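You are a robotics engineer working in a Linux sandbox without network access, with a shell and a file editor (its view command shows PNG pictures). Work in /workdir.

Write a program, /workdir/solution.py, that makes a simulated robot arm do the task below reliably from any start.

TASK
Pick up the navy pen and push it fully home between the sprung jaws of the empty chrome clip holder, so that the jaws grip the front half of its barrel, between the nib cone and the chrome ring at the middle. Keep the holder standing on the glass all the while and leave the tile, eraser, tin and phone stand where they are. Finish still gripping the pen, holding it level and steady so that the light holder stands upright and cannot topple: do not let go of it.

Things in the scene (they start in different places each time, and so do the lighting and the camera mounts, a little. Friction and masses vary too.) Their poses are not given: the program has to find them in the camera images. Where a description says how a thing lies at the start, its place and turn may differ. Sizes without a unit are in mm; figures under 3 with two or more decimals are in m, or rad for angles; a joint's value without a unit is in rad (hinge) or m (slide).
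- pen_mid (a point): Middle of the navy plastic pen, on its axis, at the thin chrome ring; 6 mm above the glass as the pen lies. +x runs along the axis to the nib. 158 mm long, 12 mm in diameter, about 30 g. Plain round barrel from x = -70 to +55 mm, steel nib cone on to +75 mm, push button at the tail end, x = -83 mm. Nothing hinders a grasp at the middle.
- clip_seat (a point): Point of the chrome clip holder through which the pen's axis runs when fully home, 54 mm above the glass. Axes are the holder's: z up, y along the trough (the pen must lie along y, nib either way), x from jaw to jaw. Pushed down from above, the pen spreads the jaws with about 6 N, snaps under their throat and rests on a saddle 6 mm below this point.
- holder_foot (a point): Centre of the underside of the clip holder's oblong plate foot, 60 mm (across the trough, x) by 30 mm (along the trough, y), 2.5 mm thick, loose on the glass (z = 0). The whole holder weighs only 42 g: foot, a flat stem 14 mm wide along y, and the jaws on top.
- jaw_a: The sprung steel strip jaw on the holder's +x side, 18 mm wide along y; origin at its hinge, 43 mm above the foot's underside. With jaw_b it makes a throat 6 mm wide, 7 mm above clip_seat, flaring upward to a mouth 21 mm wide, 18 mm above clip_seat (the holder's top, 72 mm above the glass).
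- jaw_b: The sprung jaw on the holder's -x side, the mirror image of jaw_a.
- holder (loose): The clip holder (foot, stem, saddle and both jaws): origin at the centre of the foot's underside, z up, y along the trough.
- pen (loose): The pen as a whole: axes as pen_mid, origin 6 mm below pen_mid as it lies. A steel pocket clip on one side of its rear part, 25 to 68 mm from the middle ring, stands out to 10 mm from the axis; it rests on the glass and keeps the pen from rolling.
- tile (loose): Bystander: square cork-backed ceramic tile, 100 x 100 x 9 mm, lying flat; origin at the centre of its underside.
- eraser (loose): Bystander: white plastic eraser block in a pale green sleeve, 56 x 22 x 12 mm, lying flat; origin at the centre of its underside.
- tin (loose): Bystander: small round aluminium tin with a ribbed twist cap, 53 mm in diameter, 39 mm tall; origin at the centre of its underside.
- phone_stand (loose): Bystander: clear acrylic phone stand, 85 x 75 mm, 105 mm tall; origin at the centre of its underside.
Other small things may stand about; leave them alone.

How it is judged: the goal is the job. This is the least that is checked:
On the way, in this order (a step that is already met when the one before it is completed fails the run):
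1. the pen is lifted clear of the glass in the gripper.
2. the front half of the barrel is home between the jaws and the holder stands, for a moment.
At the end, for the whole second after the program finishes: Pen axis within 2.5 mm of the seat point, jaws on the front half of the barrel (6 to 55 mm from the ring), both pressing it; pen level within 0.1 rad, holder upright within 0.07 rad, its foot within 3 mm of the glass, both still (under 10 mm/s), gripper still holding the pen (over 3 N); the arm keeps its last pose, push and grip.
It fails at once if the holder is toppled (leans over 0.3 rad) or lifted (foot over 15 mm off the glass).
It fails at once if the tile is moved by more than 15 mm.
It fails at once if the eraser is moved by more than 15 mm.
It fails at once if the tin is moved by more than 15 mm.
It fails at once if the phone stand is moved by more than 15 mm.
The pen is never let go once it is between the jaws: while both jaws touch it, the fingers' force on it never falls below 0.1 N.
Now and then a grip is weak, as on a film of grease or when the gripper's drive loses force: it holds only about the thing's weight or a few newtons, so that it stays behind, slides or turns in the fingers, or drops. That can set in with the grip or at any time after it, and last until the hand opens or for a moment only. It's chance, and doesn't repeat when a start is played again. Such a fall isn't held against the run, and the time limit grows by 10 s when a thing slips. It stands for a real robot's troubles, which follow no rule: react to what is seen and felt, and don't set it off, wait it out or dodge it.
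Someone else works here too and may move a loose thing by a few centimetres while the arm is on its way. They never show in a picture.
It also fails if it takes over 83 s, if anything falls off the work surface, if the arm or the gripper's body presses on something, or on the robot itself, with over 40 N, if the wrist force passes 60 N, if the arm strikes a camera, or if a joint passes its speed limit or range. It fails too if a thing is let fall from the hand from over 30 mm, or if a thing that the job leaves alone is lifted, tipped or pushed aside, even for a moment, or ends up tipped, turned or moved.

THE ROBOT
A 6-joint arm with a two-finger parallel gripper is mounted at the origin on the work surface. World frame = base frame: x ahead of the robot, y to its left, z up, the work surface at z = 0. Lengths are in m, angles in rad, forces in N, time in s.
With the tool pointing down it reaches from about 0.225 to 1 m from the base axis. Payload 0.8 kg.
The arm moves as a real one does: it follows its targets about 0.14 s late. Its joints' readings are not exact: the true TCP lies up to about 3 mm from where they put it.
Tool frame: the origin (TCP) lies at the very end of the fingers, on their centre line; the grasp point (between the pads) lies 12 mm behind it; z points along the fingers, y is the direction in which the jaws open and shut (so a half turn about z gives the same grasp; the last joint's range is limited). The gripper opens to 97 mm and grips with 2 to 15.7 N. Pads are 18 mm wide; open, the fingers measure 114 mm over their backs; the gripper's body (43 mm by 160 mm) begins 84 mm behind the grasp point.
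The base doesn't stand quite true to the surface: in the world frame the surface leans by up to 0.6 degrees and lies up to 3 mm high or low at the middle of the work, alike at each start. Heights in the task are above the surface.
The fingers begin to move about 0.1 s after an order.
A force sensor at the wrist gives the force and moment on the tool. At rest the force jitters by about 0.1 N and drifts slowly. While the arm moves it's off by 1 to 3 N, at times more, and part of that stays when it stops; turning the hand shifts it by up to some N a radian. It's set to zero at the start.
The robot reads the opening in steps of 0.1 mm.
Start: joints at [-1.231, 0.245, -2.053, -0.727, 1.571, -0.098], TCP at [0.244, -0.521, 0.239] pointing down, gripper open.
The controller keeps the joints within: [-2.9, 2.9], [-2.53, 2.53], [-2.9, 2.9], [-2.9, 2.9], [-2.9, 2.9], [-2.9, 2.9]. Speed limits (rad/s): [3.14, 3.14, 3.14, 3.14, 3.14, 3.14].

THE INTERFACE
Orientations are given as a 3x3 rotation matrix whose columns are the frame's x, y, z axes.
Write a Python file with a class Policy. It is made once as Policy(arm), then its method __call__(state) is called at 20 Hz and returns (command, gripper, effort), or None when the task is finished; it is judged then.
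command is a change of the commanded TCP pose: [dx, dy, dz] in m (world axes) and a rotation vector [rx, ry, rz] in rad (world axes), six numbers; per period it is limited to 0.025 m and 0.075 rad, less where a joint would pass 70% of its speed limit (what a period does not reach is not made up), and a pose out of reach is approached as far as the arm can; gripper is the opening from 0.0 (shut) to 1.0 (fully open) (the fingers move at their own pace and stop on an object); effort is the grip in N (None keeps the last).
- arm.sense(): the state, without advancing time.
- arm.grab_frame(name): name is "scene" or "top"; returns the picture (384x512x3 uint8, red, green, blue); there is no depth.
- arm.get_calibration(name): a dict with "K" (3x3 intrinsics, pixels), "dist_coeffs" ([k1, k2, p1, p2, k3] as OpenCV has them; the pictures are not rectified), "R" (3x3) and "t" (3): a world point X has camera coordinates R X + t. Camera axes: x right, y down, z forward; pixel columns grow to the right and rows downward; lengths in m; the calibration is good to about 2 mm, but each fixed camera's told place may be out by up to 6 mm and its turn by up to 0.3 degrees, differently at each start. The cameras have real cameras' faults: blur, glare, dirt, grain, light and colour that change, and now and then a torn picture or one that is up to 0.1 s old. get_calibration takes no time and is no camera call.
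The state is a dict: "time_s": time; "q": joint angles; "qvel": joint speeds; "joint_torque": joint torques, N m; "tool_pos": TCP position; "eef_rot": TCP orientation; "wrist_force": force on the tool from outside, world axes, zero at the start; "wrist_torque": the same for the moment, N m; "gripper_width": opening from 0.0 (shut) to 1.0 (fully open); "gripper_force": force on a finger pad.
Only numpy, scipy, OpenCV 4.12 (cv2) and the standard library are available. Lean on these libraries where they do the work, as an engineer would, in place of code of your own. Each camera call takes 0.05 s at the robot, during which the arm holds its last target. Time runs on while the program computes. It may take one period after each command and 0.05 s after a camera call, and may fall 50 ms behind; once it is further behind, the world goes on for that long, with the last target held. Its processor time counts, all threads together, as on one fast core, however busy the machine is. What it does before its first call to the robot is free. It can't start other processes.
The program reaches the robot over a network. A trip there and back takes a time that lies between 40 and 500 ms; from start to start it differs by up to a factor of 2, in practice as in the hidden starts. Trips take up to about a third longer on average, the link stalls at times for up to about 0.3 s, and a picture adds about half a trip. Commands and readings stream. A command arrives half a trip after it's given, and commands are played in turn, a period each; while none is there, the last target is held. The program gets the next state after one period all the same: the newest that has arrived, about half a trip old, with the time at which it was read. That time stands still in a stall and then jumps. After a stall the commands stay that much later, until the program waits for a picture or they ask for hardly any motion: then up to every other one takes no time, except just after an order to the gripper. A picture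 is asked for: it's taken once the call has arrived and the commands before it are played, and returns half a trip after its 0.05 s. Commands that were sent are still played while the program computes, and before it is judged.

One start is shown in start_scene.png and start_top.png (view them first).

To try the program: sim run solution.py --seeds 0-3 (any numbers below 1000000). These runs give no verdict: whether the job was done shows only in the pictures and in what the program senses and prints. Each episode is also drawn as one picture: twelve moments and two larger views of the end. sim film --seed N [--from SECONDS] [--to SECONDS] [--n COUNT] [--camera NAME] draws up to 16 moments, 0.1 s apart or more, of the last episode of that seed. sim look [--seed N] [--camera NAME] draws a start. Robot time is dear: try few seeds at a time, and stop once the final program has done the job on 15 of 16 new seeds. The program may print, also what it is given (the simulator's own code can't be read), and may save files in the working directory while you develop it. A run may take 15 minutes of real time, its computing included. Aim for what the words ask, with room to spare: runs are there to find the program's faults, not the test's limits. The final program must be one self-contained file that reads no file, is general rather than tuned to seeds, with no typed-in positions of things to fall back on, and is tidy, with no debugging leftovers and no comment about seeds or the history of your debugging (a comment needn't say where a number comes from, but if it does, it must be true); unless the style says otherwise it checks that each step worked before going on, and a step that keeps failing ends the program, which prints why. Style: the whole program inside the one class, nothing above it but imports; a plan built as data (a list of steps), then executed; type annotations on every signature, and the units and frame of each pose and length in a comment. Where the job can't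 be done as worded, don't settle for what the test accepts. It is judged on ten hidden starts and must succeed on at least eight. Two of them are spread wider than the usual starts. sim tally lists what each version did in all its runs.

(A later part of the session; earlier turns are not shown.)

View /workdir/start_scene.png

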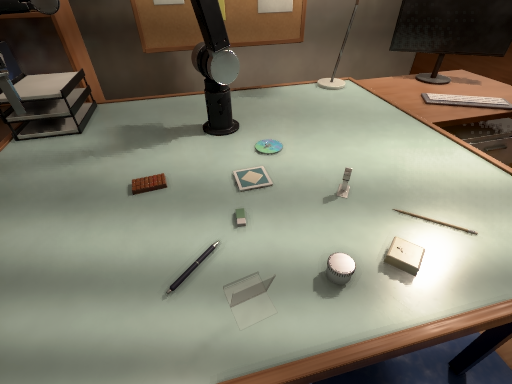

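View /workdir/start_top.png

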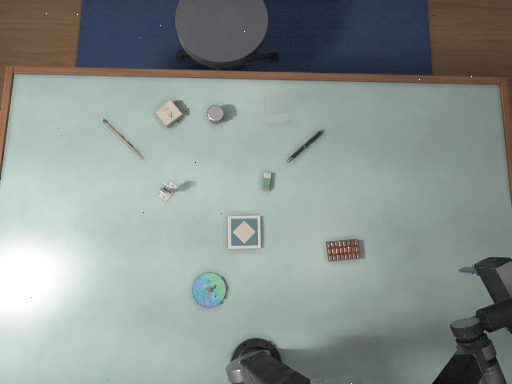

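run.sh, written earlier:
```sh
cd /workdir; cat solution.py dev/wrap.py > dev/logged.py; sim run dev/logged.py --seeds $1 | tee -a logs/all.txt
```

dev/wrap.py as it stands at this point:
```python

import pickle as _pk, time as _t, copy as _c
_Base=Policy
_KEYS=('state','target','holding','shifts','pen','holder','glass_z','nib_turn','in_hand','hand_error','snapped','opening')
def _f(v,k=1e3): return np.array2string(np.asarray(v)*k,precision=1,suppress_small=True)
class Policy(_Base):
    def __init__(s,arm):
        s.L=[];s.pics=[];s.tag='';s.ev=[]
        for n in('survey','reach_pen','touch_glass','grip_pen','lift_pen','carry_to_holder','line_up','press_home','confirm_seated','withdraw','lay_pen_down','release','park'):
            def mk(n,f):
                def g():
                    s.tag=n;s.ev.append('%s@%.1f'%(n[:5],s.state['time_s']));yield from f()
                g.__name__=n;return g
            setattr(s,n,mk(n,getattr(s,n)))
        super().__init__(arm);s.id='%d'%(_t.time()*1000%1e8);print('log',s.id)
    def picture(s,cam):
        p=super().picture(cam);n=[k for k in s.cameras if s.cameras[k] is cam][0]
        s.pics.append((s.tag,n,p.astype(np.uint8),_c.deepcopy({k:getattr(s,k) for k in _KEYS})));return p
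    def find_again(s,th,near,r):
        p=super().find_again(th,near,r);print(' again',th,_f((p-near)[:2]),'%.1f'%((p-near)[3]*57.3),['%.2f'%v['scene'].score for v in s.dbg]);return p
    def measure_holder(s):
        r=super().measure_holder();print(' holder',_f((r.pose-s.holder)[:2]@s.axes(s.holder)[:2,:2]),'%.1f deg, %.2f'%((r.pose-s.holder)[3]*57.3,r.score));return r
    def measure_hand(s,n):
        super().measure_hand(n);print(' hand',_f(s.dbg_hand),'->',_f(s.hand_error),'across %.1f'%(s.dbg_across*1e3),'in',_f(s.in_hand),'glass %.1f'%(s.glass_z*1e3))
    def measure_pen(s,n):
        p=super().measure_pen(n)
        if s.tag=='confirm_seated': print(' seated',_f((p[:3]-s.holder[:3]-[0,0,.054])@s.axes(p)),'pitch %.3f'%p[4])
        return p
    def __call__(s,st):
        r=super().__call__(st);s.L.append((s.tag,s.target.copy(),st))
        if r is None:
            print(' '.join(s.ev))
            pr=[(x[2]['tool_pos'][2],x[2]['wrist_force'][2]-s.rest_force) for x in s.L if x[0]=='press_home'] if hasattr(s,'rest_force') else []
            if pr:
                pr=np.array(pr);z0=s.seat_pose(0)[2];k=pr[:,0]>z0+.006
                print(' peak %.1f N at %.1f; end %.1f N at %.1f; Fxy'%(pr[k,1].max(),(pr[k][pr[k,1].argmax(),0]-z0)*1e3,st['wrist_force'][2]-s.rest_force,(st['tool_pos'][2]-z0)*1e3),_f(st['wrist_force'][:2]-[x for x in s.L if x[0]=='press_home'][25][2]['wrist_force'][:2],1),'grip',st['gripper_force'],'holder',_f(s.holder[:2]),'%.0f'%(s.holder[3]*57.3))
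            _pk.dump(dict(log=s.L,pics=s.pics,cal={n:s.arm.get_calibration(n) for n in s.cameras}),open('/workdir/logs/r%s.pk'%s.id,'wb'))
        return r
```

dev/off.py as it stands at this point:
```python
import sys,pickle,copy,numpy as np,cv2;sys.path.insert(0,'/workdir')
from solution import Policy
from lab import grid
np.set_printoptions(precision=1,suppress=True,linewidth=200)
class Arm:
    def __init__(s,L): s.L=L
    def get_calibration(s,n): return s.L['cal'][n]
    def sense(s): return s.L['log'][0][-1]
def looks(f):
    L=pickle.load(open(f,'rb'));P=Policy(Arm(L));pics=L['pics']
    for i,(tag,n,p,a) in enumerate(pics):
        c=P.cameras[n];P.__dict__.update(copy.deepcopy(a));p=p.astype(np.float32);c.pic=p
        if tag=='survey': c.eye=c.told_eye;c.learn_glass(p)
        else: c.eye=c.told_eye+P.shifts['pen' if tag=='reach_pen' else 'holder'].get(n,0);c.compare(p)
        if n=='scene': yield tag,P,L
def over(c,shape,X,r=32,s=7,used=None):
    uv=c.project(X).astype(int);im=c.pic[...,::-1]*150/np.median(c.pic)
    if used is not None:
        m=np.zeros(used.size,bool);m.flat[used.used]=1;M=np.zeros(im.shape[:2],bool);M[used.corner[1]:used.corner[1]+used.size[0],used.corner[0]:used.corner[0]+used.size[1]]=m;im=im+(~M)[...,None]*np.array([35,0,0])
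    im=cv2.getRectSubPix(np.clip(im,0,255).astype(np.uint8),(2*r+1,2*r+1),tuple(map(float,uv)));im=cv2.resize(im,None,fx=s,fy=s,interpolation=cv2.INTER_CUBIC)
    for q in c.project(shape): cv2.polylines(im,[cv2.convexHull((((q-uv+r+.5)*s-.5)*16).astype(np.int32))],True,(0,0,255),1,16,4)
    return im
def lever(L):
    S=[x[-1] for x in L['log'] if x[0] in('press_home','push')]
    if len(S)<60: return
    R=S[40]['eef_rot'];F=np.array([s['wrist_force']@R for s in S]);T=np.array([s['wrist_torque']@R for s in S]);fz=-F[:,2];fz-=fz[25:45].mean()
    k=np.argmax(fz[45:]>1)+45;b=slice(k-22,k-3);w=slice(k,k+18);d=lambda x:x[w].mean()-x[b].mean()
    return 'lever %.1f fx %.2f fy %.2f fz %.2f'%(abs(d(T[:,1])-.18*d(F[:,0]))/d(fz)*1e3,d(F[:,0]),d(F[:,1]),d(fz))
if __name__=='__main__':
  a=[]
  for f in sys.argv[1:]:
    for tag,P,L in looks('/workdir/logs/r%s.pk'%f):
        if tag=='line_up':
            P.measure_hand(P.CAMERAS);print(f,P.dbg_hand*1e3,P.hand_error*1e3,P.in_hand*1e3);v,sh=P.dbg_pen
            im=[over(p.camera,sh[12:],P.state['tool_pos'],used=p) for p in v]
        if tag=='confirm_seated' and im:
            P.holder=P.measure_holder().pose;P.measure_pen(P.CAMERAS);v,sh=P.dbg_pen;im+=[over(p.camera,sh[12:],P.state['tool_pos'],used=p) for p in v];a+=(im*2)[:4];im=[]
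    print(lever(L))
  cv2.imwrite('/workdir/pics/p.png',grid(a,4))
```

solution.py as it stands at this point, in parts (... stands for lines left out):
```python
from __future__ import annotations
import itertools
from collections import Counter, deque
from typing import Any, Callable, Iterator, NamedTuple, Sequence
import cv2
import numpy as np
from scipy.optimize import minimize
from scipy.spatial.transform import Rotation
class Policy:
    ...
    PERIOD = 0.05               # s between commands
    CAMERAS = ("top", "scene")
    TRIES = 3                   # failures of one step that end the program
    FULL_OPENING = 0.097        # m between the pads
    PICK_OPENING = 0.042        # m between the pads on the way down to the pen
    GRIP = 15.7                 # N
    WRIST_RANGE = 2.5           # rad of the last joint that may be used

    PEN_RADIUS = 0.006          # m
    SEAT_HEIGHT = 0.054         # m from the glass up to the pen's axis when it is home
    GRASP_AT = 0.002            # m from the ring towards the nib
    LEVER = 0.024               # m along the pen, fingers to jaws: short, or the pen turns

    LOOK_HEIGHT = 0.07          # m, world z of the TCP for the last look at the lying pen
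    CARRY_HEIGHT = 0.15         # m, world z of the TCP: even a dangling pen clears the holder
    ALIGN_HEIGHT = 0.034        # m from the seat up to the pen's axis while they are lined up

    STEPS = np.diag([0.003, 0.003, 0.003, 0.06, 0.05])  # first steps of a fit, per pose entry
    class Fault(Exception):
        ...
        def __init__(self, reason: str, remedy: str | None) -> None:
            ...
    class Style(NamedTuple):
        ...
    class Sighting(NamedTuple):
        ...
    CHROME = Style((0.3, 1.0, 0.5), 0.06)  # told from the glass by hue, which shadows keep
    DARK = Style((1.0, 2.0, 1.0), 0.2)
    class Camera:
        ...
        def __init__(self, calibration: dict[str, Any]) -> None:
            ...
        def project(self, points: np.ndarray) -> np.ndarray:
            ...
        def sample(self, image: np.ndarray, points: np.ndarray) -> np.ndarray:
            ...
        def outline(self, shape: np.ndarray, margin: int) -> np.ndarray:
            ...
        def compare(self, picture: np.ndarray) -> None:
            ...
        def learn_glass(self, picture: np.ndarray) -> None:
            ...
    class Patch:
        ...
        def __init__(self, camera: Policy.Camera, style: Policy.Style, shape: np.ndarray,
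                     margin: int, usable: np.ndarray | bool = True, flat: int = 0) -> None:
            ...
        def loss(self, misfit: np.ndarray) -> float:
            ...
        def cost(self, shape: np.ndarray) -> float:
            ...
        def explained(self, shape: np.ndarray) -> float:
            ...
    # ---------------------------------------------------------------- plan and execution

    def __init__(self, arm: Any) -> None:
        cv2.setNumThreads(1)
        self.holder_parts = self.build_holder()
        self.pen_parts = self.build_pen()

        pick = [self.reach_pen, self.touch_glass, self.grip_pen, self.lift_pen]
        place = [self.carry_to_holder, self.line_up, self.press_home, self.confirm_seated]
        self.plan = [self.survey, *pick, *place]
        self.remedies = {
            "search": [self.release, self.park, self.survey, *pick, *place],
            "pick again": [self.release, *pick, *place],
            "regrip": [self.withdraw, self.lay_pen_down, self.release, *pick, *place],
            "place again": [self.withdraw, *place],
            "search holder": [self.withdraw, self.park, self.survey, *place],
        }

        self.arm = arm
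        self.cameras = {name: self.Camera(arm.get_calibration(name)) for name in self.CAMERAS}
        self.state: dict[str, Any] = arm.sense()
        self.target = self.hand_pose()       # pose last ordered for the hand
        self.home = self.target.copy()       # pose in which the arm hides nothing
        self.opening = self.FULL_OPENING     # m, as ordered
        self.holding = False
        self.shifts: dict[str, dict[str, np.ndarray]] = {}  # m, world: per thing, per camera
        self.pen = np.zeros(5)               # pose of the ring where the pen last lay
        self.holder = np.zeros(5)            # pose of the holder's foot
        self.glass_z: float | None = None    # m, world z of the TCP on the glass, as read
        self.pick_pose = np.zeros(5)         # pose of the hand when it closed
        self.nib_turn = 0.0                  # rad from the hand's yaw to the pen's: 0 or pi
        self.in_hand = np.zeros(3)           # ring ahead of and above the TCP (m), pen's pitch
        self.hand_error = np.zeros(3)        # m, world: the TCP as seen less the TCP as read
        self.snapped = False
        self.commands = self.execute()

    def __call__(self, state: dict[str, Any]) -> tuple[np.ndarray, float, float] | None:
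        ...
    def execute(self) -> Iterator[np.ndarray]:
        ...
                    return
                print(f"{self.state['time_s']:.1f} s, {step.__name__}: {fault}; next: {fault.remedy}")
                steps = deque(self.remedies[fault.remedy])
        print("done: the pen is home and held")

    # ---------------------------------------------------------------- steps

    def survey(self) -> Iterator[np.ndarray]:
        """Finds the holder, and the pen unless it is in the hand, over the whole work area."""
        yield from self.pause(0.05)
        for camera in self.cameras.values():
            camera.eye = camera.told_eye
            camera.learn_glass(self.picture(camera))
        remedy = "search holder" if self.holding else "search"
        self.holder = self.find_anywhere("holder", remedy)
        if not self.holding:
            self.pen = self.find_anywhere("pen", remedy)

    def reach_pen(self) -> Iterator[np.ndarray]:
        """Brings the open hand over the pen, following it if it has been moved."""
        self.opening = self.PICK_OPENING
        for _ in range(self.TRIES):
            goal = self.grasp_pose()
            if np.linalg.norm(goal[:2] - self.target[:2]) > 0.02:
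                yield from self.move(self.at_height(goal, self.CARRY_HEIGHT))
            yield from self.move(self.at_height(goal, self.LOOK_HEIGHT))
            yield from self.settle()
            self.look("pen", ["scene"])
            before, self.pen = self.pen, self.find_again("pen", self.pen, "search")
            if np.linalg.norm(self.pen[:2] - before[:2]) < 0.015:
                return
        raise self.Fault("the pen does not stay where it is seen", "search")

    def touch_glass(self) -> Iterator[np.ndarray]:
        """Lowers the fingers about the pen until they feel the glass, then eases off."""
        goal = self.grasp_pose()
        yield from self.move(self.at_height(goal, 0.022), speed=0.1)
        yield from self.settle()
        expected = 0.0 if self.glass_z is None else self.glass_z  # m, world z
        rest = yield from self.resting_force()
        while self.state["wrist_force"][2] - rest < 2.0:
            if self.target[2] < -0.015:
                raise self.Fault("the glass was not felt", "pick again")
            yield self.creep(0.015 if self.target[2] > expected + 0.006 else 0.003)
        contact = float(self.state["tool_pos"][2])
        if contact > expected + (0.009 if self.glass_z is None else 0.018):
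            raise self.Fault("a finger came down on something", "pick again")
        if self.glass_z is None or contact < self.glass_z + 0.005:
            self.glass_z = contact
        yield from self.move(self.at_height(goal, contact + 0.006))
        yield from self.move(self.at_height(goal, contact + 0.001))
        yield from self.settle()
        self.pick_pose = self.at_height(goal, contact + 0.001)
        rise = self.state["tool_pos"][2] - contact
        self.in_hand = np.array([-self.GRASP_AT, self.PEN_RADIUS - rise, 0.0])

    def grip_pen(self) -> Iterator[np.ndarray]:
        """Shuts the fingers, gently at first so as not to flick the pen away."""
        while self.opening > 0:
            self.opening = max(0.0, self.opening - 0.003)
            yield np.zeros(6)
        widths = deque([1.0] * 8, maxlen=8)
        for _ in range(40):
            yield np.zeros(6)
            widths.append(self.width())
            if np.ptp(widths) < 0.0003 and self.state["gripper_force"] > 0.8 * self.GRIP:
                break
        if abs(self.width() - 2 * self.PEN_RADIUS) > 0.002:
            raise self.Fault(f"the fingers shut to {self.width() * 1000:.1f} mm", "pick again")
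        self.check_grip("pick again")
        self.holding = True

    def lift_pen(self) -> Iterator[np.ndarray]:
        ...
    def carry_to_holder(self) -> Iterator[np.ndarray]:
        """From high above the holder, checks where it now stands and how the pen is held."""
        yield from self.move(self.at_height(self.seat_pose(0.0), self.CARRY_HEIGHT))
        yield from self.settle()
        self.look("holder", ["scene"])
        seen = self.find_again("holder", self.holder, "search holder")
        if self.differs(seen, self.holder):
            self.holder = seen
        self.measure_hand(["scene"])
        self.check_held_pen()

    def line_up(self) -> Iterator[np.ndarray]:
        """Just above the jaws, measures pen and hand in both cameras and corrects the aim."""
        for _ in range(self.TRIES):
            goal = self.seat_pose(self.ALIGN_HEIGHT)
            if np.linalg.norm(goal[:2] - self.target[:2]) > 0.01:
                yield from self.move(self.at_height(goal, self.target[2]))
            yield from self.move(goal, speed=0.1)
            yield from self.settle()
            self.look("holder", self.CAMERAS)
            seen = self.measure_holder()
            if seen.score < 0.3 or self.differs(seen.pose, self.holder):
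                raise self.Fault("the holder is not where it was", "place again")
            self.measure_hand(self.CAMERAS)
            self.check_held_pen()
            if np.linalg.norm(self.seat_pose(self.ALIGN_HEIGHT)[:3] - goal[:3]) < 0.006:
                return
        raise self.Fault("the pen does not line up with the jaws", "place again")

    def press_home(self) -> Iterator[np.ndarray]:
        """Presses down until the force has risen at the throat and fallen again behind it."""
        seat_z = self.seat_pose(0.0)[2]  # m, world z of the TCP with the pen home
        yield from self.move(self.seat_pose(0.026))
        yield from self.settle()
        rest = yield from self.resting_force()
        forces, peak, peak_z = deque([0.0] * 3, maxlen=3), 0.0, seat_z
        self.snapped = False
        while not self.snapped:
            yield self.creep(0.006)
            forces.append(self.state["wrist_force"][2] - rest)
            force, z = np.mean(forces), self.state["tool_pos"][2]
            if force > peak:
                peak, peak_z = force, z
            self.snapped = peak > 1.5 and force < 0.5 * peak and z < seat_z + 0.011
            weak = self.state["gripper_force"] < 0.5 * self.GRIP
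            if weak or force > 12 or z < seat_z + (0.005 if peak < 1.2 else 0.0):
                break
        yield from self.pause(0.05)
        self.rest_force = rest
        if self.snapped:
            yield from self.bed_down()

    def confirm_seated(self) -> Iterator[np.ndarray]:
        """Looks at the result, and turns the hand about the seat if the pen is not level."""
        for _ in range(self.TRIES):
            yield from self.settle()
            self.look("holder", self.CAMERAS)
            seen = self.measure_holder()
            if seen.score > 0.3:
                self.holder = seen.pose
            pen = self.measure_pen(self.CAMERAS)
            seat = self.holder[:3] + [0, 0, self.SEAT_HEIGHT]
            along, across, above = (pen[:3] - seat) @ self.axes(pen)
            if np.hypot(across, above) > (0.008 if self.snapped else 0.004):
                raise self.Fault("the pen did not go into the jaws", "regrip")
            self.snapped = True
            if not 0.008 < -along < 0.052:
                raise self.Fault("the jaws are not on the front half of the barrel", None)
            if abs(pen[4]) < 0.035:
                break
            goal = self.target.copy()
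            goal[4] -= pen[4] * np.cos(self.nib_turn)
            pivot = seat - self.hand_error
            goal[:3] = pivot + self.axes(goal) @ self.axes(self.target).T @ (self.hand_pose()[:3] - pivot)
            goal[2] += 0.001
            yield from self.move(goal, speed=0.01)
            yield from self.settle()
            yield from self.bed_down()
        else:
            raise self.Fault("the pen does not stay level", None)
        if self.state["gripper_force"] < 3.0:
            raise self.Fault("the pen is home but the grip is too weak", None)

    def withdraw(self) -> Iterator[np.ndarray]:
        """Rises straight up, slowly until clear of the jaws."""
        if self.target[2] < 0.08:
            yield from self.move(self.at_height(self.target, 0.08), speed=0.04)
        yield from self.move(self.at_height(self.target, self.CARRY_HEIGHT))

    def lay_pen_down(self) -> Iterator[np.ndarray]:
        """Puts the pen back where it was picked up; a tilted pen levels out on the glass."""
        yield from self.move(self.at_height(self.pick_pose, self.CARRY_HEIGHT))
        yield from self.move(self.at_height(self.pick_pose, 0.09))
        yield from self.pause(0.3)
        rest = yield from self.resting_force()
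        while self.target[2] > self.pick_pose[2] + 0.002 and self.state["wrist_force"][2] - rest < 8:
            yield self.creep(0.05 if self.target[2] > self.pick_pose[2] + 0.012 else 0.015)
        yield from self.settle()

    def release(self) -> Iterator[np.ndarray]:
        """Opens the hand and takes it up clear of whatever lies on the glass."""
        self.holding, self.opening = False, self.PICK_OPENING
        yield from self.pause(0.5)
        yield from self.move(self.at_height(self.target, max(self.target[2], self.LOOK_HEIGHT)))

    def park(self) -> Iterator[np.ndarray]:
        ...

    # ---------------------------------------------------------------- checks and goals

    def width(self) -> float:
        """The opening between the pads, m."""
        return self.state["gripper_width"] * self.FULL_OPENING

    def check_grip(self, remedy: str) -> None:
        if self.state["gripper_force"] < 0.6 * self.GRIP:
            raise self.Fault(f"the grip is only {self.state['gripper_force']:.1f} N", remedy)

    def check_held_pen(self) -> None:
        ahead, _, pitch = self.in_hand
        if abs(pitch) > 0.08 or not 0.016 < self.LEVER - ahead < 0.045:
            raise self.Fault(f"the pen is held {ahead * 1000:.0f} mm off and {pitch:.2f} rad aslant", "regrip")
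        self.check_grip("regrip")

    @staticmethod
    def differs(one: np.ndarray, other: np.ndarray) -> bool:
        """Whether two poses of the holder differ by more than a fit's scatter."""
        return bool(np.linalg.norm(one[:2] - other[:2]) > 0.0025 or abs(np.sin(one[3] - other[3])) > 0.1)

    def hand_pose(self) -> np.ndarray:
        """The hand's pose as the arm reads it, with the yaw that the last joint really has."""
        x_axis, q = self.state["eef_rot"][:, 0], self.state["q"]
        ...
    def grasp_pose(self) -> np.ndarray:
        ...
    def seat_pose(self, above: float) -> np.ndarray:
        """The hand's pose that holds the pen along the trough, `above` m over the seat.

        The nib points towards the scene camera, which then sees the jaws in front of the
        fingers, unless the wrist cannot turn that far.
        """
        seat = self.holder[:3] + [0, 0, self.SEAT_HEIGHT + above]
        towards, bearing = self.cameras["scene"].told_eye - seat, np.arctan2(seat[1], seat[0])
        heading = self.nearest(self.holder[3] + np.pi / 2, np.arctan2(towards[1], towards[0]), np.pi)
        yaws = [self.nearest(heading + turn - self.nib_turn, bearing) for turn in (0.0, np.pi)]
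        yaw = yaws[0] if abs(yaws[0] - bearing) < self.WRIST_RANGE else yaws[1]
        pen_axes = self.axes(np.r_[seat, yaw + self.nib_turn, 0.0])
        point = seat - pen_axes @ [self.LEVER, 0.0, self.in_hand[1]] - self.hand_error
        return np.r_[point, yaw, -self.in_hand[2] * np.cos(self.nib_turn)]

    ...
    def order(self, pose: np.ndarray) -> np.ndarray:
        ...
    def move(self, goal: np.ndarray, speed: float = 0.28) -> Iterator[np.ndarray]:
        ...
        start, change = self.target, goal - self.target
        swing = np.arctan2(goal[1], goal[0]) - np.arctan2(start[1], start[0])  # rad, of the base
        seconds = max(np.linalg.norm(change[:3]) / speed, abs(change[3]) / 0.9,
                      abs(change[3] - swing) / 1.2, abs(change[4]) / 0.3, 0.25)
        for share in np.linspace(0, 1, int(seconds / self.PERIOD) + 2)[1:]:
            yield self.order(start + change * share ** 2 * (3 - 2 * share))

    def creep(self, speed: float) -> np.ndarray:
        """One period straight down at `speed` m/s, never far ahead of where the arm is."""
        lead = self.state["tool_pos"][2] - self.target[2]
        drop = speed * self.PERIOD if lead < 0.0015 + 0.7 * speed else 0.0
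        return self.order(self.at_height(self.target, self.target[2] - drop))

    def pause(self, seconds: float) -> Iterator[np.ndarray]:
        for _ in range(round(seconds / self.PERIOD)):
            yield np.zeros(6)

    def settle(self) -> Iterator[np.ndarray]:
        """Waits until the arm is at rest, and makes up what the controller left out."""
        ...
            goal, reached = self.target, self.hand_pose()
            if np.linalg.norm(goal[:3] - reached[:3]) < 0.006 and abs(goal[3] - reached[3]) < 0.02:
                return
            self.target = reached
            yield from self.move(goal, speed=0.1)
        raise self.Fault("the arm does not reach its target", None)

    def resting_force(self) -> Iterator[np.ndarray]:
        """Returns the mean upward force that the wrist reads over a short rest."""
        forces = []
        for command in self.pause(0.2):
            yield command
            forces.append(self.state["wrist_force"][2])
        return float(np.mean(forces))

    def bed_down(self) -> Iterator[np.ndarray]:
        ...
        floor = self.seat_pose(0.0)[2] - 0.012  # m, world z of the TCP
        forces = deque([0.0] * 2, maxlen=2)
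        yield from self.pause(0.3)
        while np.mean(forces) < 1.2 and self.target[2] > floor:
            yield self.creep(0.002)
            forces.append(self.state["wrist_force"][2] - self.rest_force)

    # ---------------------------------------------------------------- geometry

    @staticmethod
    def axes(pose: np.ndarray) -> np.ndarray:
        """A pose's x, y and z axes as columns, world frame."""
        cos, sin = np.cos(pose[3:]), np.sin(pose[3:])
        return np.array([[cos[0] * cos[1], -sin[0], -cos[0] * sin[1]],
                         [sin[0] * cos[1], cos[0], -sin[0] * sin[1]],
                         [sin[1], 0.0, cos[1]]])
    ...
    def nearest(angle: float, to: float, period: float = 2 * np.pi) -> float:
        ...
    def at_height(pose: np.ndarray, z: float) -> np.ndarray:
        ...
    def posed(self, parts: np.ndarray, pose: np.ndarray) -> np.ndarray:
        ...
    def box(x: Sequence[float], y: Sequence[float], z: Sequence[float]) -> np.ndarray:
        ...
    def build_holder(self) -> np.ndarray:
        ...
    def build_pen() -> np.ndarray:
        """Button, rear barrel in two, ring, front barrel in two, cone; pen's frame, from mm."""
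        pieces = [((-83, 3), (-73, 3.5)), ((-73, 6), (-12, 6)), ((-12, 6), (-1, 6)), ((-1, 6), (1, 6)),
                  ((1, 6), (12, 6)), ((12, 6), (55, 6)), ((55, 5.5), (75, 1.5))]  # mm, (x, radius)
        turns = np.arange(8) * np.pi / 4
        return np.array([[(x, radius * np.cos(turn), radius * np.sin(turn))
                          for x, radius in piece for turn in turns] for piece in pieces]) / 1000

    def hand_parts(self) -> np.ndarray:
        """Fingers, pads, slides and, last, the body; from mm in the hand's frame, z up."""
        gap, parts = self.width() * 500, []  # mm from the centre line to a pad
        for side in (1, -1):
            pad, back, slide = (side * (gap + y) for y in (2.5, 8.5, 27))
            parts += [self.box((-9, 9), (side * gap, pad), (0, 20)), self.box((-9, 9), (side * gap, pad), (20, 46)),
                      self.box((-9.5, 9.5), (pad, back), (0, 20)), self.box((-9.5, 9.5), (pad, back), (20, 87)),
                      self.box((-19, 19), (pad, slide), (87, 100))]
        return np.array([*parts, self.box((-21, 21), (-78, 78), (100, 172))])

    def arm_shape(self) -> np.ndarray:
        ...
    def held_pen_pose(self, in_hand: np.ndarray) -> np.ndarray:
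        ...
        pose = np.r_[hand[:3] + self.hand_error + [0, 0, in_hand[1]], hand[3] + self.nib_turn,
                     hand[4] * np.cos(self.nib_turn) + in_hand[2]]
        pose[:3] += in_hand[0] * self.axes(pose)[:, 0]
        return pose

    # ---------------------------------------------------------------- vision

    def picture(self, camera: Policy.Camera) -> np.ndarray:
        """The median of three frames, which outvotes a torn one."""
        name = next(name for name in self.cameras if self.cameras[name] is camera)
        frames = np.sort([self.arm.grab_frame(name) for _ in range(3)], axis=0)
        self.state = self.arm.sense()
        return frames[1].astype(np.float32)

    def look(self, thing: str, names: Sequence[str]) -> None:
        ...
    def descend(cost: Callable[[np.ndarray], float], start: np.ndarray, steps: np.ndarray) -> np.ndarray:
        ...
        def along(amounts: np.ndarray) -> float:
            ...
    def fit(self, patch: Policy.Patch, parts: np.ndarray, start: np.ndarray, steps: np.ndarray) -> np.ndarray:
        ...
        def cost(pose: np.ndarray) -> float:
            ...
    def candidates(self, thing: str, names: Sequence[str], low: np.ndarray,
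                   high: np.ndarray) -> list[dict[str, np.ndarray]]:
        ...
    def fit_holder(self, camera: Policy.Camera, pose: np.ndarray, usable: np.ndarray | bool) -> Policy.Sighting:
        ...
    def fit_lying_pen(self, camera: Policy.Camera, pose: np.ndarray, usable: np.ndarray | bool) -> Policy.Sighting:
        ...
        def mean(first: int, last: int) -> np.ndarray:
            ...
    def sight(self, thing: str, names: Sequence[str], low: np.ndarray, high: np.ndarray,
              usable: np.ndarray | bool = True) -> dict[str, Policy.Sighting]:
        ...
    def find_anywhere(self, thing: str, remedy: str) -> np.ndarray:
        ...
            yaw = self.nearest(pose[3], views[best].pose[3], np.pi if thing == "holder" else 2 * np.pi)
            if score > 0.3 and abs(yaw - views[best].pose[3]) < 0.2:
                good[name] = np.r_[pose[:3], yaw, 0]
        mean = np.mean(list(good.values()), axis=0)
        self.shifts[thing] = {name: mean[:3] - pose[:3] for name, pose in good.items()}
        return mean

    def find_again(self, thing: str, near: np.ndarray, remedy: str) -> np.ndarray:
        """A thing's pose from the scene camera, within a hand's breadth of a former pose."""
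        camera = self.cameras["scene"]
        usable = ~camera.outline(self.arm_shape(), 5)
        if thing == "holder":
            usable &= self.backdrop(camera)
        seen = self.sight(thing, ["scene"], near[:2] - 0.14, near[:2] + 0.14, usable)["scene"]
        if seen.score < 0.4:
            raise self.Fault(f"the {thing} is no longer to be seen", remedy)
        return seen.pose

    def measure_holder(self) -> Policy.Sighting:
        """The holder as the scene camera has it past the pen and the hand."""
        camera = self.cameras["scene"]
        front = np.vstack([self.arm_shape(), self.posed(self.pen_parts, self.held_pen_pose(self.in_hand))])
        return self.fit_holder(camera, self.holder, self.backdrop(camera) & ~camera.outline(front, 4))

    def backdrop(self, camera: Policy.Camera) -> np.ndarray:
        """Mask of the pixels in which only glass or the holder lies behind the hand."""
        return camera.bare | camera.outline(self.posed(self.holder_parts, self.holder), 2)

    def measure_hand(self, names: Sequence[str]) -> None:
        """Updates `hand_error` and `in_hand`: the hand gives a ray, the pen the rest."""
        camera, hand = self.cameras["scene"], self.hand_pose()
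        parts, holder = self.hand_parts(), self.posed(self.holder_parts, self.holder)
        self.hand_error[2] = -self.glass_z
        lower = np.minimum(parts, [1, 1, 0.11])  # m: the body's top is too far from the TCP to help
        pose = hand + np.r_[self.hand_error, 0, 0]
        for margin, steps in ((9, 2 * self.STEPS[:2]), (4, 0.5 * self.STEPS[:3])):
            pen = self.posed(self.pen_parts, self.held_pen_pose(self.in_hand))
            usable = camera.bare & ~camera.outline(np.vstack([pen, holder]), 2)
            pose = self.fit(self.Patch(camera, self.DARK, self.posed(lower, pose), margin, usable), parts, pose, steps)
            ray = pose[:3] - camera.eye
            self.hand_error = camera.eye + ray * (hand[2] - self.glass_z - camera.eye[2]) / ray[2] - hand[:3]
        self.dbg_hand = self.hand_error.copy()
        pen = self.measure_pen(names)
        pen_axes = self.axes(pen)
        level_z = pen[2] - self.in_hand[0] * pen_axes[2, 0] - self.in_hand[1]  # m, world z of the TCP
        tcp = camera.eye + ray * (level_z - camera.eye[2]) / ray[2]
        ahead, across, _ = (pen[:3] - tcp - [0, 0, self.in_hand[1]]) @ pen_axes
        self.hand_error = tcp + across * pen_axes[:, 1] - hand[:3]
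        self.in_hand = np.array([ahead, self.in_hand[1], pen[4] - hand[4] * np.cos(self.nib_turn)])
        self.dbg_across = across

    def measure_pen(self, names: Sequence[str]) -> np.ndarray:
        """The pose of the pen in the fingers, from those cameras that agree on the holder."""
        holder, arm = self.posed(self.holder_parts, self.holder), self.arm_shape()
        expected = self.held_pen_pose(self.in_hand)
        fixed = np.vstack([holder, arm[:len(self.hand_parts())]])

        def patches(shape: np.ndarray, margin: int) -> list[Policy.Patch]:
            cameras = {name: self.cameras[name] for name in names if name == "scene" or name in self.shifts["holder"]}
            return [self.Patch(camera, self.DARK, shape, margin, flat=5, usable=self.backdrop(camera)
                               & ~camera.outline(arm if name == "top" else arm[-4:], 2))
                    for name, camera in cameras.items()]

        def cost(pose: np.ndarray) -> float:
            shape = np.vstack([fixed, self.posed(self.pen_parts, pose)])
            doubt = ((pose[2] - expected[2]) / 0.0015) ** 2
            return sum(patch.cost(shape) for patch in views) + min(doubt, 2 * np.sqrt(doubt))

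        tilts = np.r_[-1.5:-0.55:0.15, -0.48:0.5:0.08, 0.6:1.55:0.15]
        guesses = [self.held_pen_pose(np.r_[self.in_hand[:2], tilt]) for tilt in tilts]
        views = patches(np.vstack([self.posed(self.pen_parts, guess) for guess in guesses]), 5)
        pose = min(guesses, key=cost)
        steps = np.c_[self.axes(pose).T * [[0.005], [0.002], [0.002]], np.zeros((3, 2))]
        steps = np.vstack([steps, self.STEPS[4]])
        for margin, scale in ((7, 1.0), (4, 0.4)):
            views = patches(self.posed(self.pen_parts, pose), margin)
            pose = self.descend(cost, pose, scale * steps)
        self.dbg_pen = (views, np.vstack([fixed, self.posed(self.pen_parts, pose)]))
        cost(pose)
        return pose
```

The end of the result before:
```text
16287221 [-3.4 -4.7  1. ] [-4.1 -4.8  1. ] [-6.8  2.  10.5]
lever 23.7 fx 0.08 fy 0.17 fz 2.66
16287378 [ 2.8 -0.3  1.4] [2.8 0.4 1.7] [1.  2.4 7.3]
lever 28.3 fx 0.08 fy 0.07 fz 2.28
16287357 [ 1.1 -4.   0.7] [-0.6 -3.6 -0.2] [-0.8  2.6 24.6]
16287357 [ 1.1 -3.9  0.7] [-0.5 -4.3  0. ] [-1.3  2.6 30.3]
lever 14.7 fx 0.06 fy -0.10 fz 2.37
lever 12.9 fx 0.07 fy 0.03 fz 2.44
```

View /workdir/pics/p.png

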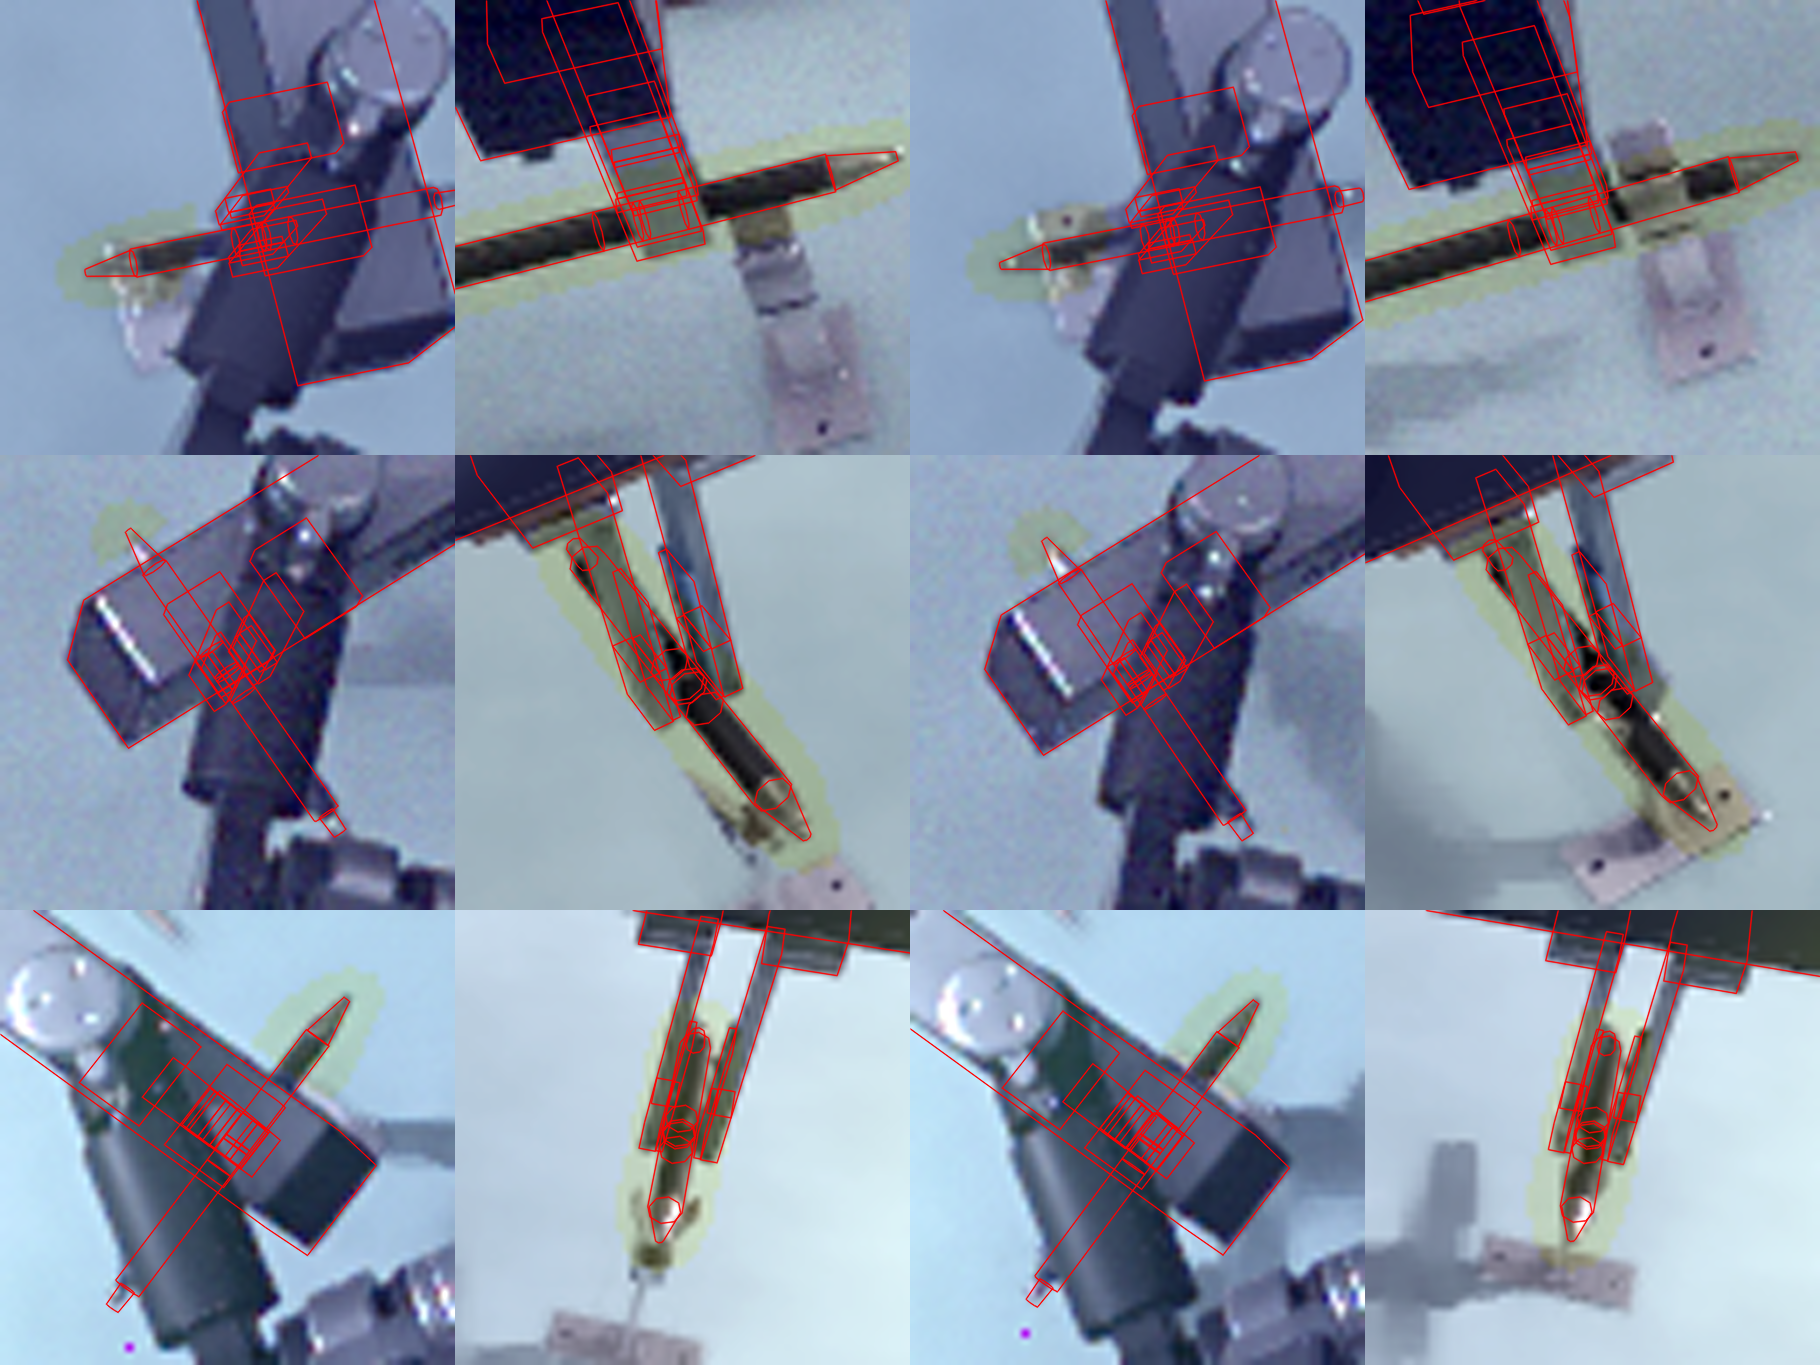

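```bash
cd /workdir; python3 - <<'E'
import re
s=open('solution.py').read()
def between(a,b,new):
    global s
    i=s.index(a);j=s.index(b,i);s=s[:i]+new+s[j:]
def rep(a,b):
    global s
    assert a in s,a
    s=s.replace(a,b)
rep("LEVER = 0.024 ","LEVER = 0.026 ")
rep("self.touch_glass","self.lower_fingers")
rep('''        self.glass_z: float | None = None    # m, world z of the TCP on the glass, as read
''','''        self.floor = 0.0                     # m, world z down to which the fingers go to grip
        self.picked_before = False
''')
rep("        self.snapped = False\n        self.commands","        self.rest_force = 0.0                # N upward, as the wrist reads with nothing touched\n        self.snapped = False\n        self.commands")
between("    def survey(","    def grip_pen(",'''    def survey(self) -> Iterator[np.ndarray]:
        """Finds the holder, and the pen unless it is in the hand, over the whole work area."""
        yield from self.pause(0.05)
        for name, camera in self.cameras.items():
            camera.eye = camera.told_eye
            camera.learn_glass(self.picture(name, 3))
        remedy = "search holder" if self.holding else "search"
        self.holder = self.find_anywhere("holder", remedy)
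        if not self.holding:
            self.pen = self.find_anywhere("pen", remedy)

    def reach_pen(self) -> Iterator[np.ndarray]:
        """Brings the open hand over the pen, following it if it has been moved."""
        self.opening = self.PICK_OPENING
        for _ in range(self.TRIES):
            goal = self.grasp_pose()
            if np.linalg.norm(goal[:2] - self.target[:2]) > 0.02:
                yield from self.move(self.at_height(goal, 0.11))
            yield from self.move(self.at_height(goal, self.LOOK_HEIGHT), speed=0.15)
            yield from self.settle()
            before, self.pen = self.pen, self.find_again("pen", self.pen, "search")
            if np.linalg.norm(self.pen[:2] - before[:2]) < 0.02 and abs(np.sin(self.pen[3] - before[3])) < 0.3:
                return
        raise self.Fault("the pen does not stay where it is seen", "search")

    def lower_fingers(self) -> Iterator[np.ndarray]:
        """Lowers the fingers about the pen to the glass, stopping short if they touch early."""
        goal = self.grasp_pose()
        yield from self.move(self.at_height(goal, 0.016), speed=0.08)
        yield from self.settle()
        for _ in range(self.TRIES):
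            yield from self.zero_force()
            while self.push() < 2.0 and self.height() > self.floor + 0.0007:
                yield self.creep(float(np.clip(self.height() - self.floor, 0.0015, 0.005)), self.floor)
            if self.push() < 2.0:
                self.pick_pose = self.at_height(goal, self.height())
                self.in_hand = np.array([-self.GRASP_AT, self.PEN_RADIUS - 0.001, 0.0])
                return
            contact = self.height()
            yield self.order(self.at_height(goal, contact + 0.007))
            yield from self.settle()
            if contact > (0.018 if self.picked_before else 0.008):  # a dropped pen may lie on something
                break
            self.floor = contact + 0.001
        raise self.Fault("a finger came down on something", "pick again")

''')
rep('''        if abs(self.width() - 2 * self.PEN_RADIUS) > 0.002:
''','''        if abs(self.width() - 2 * self.PEN_RADIUS) > 0.002:
            self.floor -= 0.002
''')
rep("        self.holding = True\n","        self.holding = self.picked_before = True\n")
rep('''        self.look("holder", ["scene"])
        seen = self.find_again("holder", self.holder, "search holder")
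        if self.differs(seen, self.holder):
            self.holder = seen
''','''        self.holder = self.find_again("holder", self.holder, "search holder")
''')
rep('self.look("holder", self.CAMERAS)','self.look("holder", self.CAMERAS, 3)')
between("    def press_home(","    def withdraw(",'''    def press_home(self) -> Iterator[np.ndarray]:
        """Presses down until the force has risen at the throat and fallen again behind it."""
        seat_z = self.seat_pose(0.0)[2]  # m, world z of the TCP with the pen home
        yield from self.move(self.seat_pose(0.022), speed=0.025)
        yield from self.pause(0.6)
        yield from self.zero_force()
        forces, peak, peak_z = deque([0.0] * 3, maxlen=3), 0.0, seat_z
        self.snapped = False
        while not self.snapped:
            yield self.creep(0.006)
            forces.append(self.push())
            force, above = np.mean(forces), self.height() - seat_z
            if force > peak:
                peak, peak_z = force, self.height()
            if peak < 1.2 and above < 0.007:
                raise self.Fault("the pen gives way or misses the jaws", "regrip")
            if force > 12 or above < 0 or self.state["gripper_force"] < 0.5 * self.GRIP:
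                return
            self.snapped = peak > 1.5 and force < 0.6 * peak and self.height() < peak_z - 0.001
        yield from self.bed_down(min(peak_z - 0.010, self.target[2]))

    def confirm_seated(self) -> Iterator[np.ndarray]:
        """Looks at the result, and turns the hand about the seat if the pen is not level."""
        for _ in range(self.TRIES):
            yield from self.settle()
            self.look("holder", self.CAMERAS, 3)
            seen = self.measure_holder()
            if seen.score > 0.3:
                self.holder = seen.pose
            pen = self.measure_pen(self.CAMERAS)
            seat = self.holder[:3] + [0, 0, self.SEAT_HEIGHT]
            along, across, above = (pen[:3] - seat) @ self.axes(pen)
            if np.hypot(across, above) > (0.008 if self.snapped else 0.004):
                raise self.Fault("the pen did not go into the jaws", "regrip")
            self.snapped = True
            if not 0.008 < -along < 0.052:
                raise self.Fault("the jaws are not on the front half of the barrel", None)
            if abs(pen[4]) < 0.06:
                break
            goal = self.hand_pose()
            arm = self.axes(goal).T @ (goal[:3] + self.hand_error - seat)  # m, seat to TCP, hand's frame
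            goal[4] -= pen[4] * np.cos(self.nib_turn)
            goal[:3] = seat - self.hand_error + self.axes(goal) @ arm
            yield from self.move(self.at_height(self.target, self.height() + 0.005))
            yield from self.move(self.at_height(goal, goal[2] + 0.004), speed=0.005)
            yield from self.settle()
            yield from self.bed_down(goal[2] + 0.002)
        else:
            raise self.Fault("the pen does not stay level", None)
        if self.state["gripper_force"] < 3.0:
            raise self.Fault("the pen is home but the grip is too weak", None)

''')
between("    def lay_pen_down(","    def release(",'''    def lay_pen_down(self) -> Iterator[np.ndarray]:
        """Puts the pen back where it was picked up; a tilted pen levels out on the glass."""
        drop_z = self.pick_pose[2] + 0.004  # m, world z of the TCP when the hand opens
        yield from self.move(self.at_height(self.pick_pose, self.CARRY_HEIGHT))
        yield from self.move(self.at_height(self.pick_pose, drop_z + 0.06), speed=0.15)
        yield from self.zero_force()
        while self.height() > drop_z + 0.002 and self.push() < 8:
            yield self.creep(0.04, drop_z)

''')
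rep("        self.holding, self.opening = False, self.PICK_OPENING\n","        self.holding, self.opening = False, self.PICK_OPENING\n        self.floor = min(self.floor, 0.002)\n")
rep('''    def check_grip(''','''    def height(self) -> float:
        """World z of the TCP as read, m."""
        return float(self.state["tool_pos"][2])

    def push(self) -> float:
        """The upward force on the hand since it was last zeroed, N."""
        return float(self.state["wrist_force"][2] - self.rest_force)

    def check_grip(''')
rep("abs(pitch) > 0.08","abs(pitch) > 0.1")
rep('''        return np.r_[point, yaw, -self.in_hand[2] * np.cos(self.nib_turn)]''','''        tilt = self.in_hand[2] if abs(self.in_hand[2]) > 0.05 else 0.0  # less is within the fit's scatter
        return np.r_[point, yaw, -tilt * np.cos(self.nib_turn)]''')
rep('''        """Whether two poses of the holder differ''','''        """Whether two poses of a thing differ''')
between("    def creep(","    def pause(",'''    def creep(self, speed: float, floor: float = 0.0) -> np.ndarray:
        """One period down at `speed` m/s, not below world z `floor` nor far ahead of the arm."""
        lead = self.height() - self.target[2]
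        drop = speed * self.PERIOD if lead < 0.0008 + 0.55 * speed else 0.0
        return self.order(self.at_height(self.target, max(self.target[2] - drop, min(floor, self.target[2]))))

''')
between("    def resting_force(","    # ---------------------------------------------------------------- geometry",'''    def zero_force(self) -> Iterator[np.ndarray]:
        """Takes the wrist's mean upward reading over a short rest as no force."""
        forces = []
        for command in self.pause(0.2):
            yield command
            forces.append(self.state["wrist_force"][2])
        self.rest_force = float(np.mean(forces))

    def bed_down(self, slow_z: float) -> Iterator[np.ndarray]:
        """Lowers the snapped-in pen, gently from world z `slow_z`, until the holder bears on it."""
        forces = deque([0.0] * 3, maxlen=3)
        while self.height() > slow_z + 0.0025 or np.mean(forces) < 0.8:
            if self.height() < slow_z - 0.01:
                return
            yield self.creep(0.006 if self.target[2] > slow_z else 0.0015)
            forces.append(self.push())
        yield self.order(self.at_height(self.target, self.height() - 0.0005))

''')
between("    def picture(","    @staticmethod\n    def descend",'''    def picture(self, name: str, count: int) -> np.ndarray:
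        """The median of an odd number of frames, which outvotes a torn one."""
        frames = np.sort([self.arm.grab_frame(name) for _ in range(count)], axis=0)
        self.state = self.arm.sense()
        return frames[count // 2].astype(np.float32)

    def look(self, thing: str, names: Sequence[str], count: int) -> None:
        """Takes new pictures, with the cameras shifted to agree about the given thing."""
        for name in names:
            camera = self.cameras[name]
            camera.eye = camera.told_eye + self.shifts[thing].get(name, 0.0)
            camera.compare(self.picture(name, count))

''')
between("    def find_again(","    def measure_holder(",'''    def find_again(self, thing: str, former: np.ndarray, remedy: str) -> np.ndarray:
        """A thing's pose from the scene camera; one frame will do if it has not moved."""
        camera = self.cameras["scene"]
        for count in (1, 3):
            self.look(thing, ["scene"], count)
            usable = ~camera.outline(self.arm_shape(), 5)
            if thing == "holder":
                usable &= self.backdrop(camera)
            seen = self.sight(thing, ["scene"], former[:2] - 0.14, former[:2] + 0.14, usable)["scene"]
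            if seen.score > 0.4 and not self.differs(seen.pose, former):
                return former
        if seen.score < 0.4:
            raise self.Fault(f"the {thing} is no longer to be seen", remedy)
        return seen.pose

''')
between("    def measure_hand(","    def measure_pen(",'''    def trusted(self, names: Sequence[str]) -> dict[str, Policy.Camera]:
        """Those of the named cameras that can measure against the holder."""
        return {name: self.cameras[name] for name in names if name == "scene" or name in self.shifts["holder"]}

    def measure_hand(self, names: Sequence[str]) -> None:
        """Updates `hand_error` and `in_hand` from the latest pictures."""
        hand, parts = self.hand_pose(), self.hand_parts()
        holder = self.posed(self.holder_parts, self.holder)
        low_parts = np.minimum(parts, [1, 1, 0.11])  # m: seen aslant, the body's top misleads
        z_error = self.PEN_RADIUS - self.in_hand[1] - self.pick_pose[2]  # m, were the glass level
        self.hand_error[2] = z_error

        def cost(pose: np.ndarray) -> float:
            doubt = ((pose[2] - hand[2] - z_error) / 0.001) ** 2
            return sum(patch.cost(self.posed(parts, pose)) for patch in patches) + 2 * doubt

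        for margin, steps in ((9, 2 * self.STEPS[:2]), (4, 0.5 * self.STEPS[:3])):
            pose = hand + np.r_[self.hand_error, 0, 0]
            others = np.vstack([holder, self.posed(self.pen_parts, self.held_pen_pose(self.in_hand)),
                                self.arm_shape()[len(parts):]])
            patches = [self.Patch(camera, self.DARK, self.posed(parts if name == "top" else low_parts, pose),
                                  margin, camera.bare & ~camera.outline(others, 2))
                       for name, camera in self.trusted(names).items()]
            self.hand_error = (self.descend(cost, pose, steps) - hand)[:3]
        self.dbg_hand = self.hand_error.copy()
        self.dbg_hp = patches
        pen = self.measure_pen(names)
        ahead, across, above = (pen[:3] - hand[:3] - self.hand_error - [0, 0, self.in_hand[1]]) @ self.axes(pen)
        self.hand_error += 0.5 * across * self.axes(pen)[:, 1]
        self.in_hand = np.array([ahead, self.in_hand[1], pen[4] - hand[4] * np.cos(self.nib_turn)])
        self.dbg_across = (across, above)

''')
rep('''            cameras = {name: self.cameras[name] for name in names if name == "scene" or name in self.shifts["holder"]}
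''','')
rep("for name, camera in cameras.items()]","for name, camera in self.trusted(names).items()]")
rep('''The pose of the pen in the fingers, from those cameras that agree on the holder.''','''The pose of the pen in the fingers, from the latest pictures.''')
between("    @staticmethod\n    def build_pen(","    def hand_parts(",'''    def build_pen(self) -> np.ndarray:
        """Button, barrel in pieces about the ring, cone and clip; pen's frame, from mm."""
        pieces = [((-83, 3), (-73, 3.5)), ((-73, 6), (-12, 6)), ((-12, 6), (-1, 6)), ((-1, 6), (1, 6)),
                  ((1, 6), (12, 6)), ((12, 6), (55, 6)), ((55, 5.5), (75, 1.5))]  # mm, (x, radius)
        turns = np.arange(8) * np.pi / 4
        body = np.array([[(x, radius * np.cos(turn), radius * np.sin(turn))
                          for x, radius in piece for turn in turns] for piece in pieces]) / 1000
        return np.vstack([body, [self.box((-68, -20), (6.5, 9), (-6, -2.5))]])

''')
rep("self.box((-68, -20)","self.box((-68, -25)")
open('solution.py','w').write(s)
w=open('dev/wrap.py').read()
w=w.replace("'glass_z'","'pick_pose'").replace('touch_glass','lower_fingers').replace("def picture(s,cam):","def picture(s,n,k):").replace("p=super().picture(cam);n=[k for k in s.cameras if s.cameras[k] is cam][0]","p=super().picture(n,k)")
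w=w.replace("'across %.1f'%(s.dbg_across*1e3)","'across,above',_f(s.dbg_across)").replace("'glass %.1f'%(s.glass_z*1e3)","'pickz %.1f'%(s.pick_pose[2]*1e3)")
w=w.replace("if r is None:","if r is None or (st['time_s']>79 and not getattr(s,'late',0)):\n            s.late=1")
w=w.replace("s.state['time_s']));yield","s.arm.sense()['time_s']));yield")
open('dev/wrap.py','w').write(w)
o=open('dev/off.py').read()
o=o.replace("p=p.astype(np.float32);","p=p.astype(np.float32);P.pick_pose=a.get('pick_pose',np.r_[0,0,(a.get('glass_z') or 0)+.006-a['in_hand'][1],0,0]);").replace("P.in_hand*1e3);v","P.in_hand*1e3,np.array(P.dbg_across)*1e3);v")
open('dev/off.py','w').write(o)
E
cd dev;python3 off.py 16287221 16287378 16287357; sh run.sh 1-3
```

```text
16287221 [-2.4 -4.1  1.6] [-3.5 -4.3  1.6] [-6.9  2.  11.8] [ 2.3 -0.9]
lever 23.7 fx 0.08 fy 0.17 fz 2.66
16287378 [ 3.4 -0.4  1.5] [3.2 0.  1.5] [ 1.2  2.4 13.4] [ 1.  -0.5]
lever 28.3 fx 0.08 fy 0.07 fz 2.28
16287357 [ 2.2 -4.8  1.4] [ 2.  -5.1  1.4] [-2.8  2.6 26.2] [-0.8 -1. ]
16287357 [ 2.2 -4.8  1.2] [ 1.9 -5.2  1.2] [-2.8  2.6 26.5] [-1.1 -0.6]
lever 14.7 fx 0.06 fy -0.10 fz 2.37
seed 1: stopped at 83.00 s: out of time (83.0 s, 1.68 s of it while the program computed)
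  peaks (forces smoothed over 0.04 s; joint_speed as a share of its limit): {'wrist_N': 0.65, 'joint_speed': 0.44}
  printed:
    log 16610490
     again pen [0. 0.] 0.0 ['0.93', '0.93', '0.26']
    surve@0.0 reach@4.3 lower@8.1
seed 2: stopped at 83.00 s: out of time (83.0 s, 1.7 s of it while the program computed)
  peaks (forces smoothed over 0.04 s; joint_speed as a share of its limit): {'wrist_N': 0.61, 'joint_speed': 0.36}; upsets: ['pen was moved 19 mm at 7.4 s']
  printed:
    log 16610528
     again pen [15.1 -9.2] -0.0 ['0.88', '0.89', '0.05']
    surve@0.0 reach@4.6 lower@11.4
seed 3: stopped at 83.00 s: out of time (83.0 s, 1.77 s of it while the program computed)
  peaks (forces smoothed over 0.04 s; joint_speed as a share of its limit): {'wrist_N': 1.11, 'joint_speed': 0.21}; upsets: ['pen was moved 25 mm at 4.5 s']
  printed:
    log 16610440
     again pen [-14.   20.8] -0.1 ['0.61', '0.00', '0.03']
     again pen [0. 0.] 0.0 ['0.81', '0.06', '0.81']
    surve@0.0 reach@3.5 lower@9.6
seed 1 drawn, picture: /workdir/pics/film_29_1.png
seed 2 drawn, picture: /workdir/pics/film_29_2.png
seed 3 drawn, picture: /workdir/pics/film_29_3.png
3 run
```

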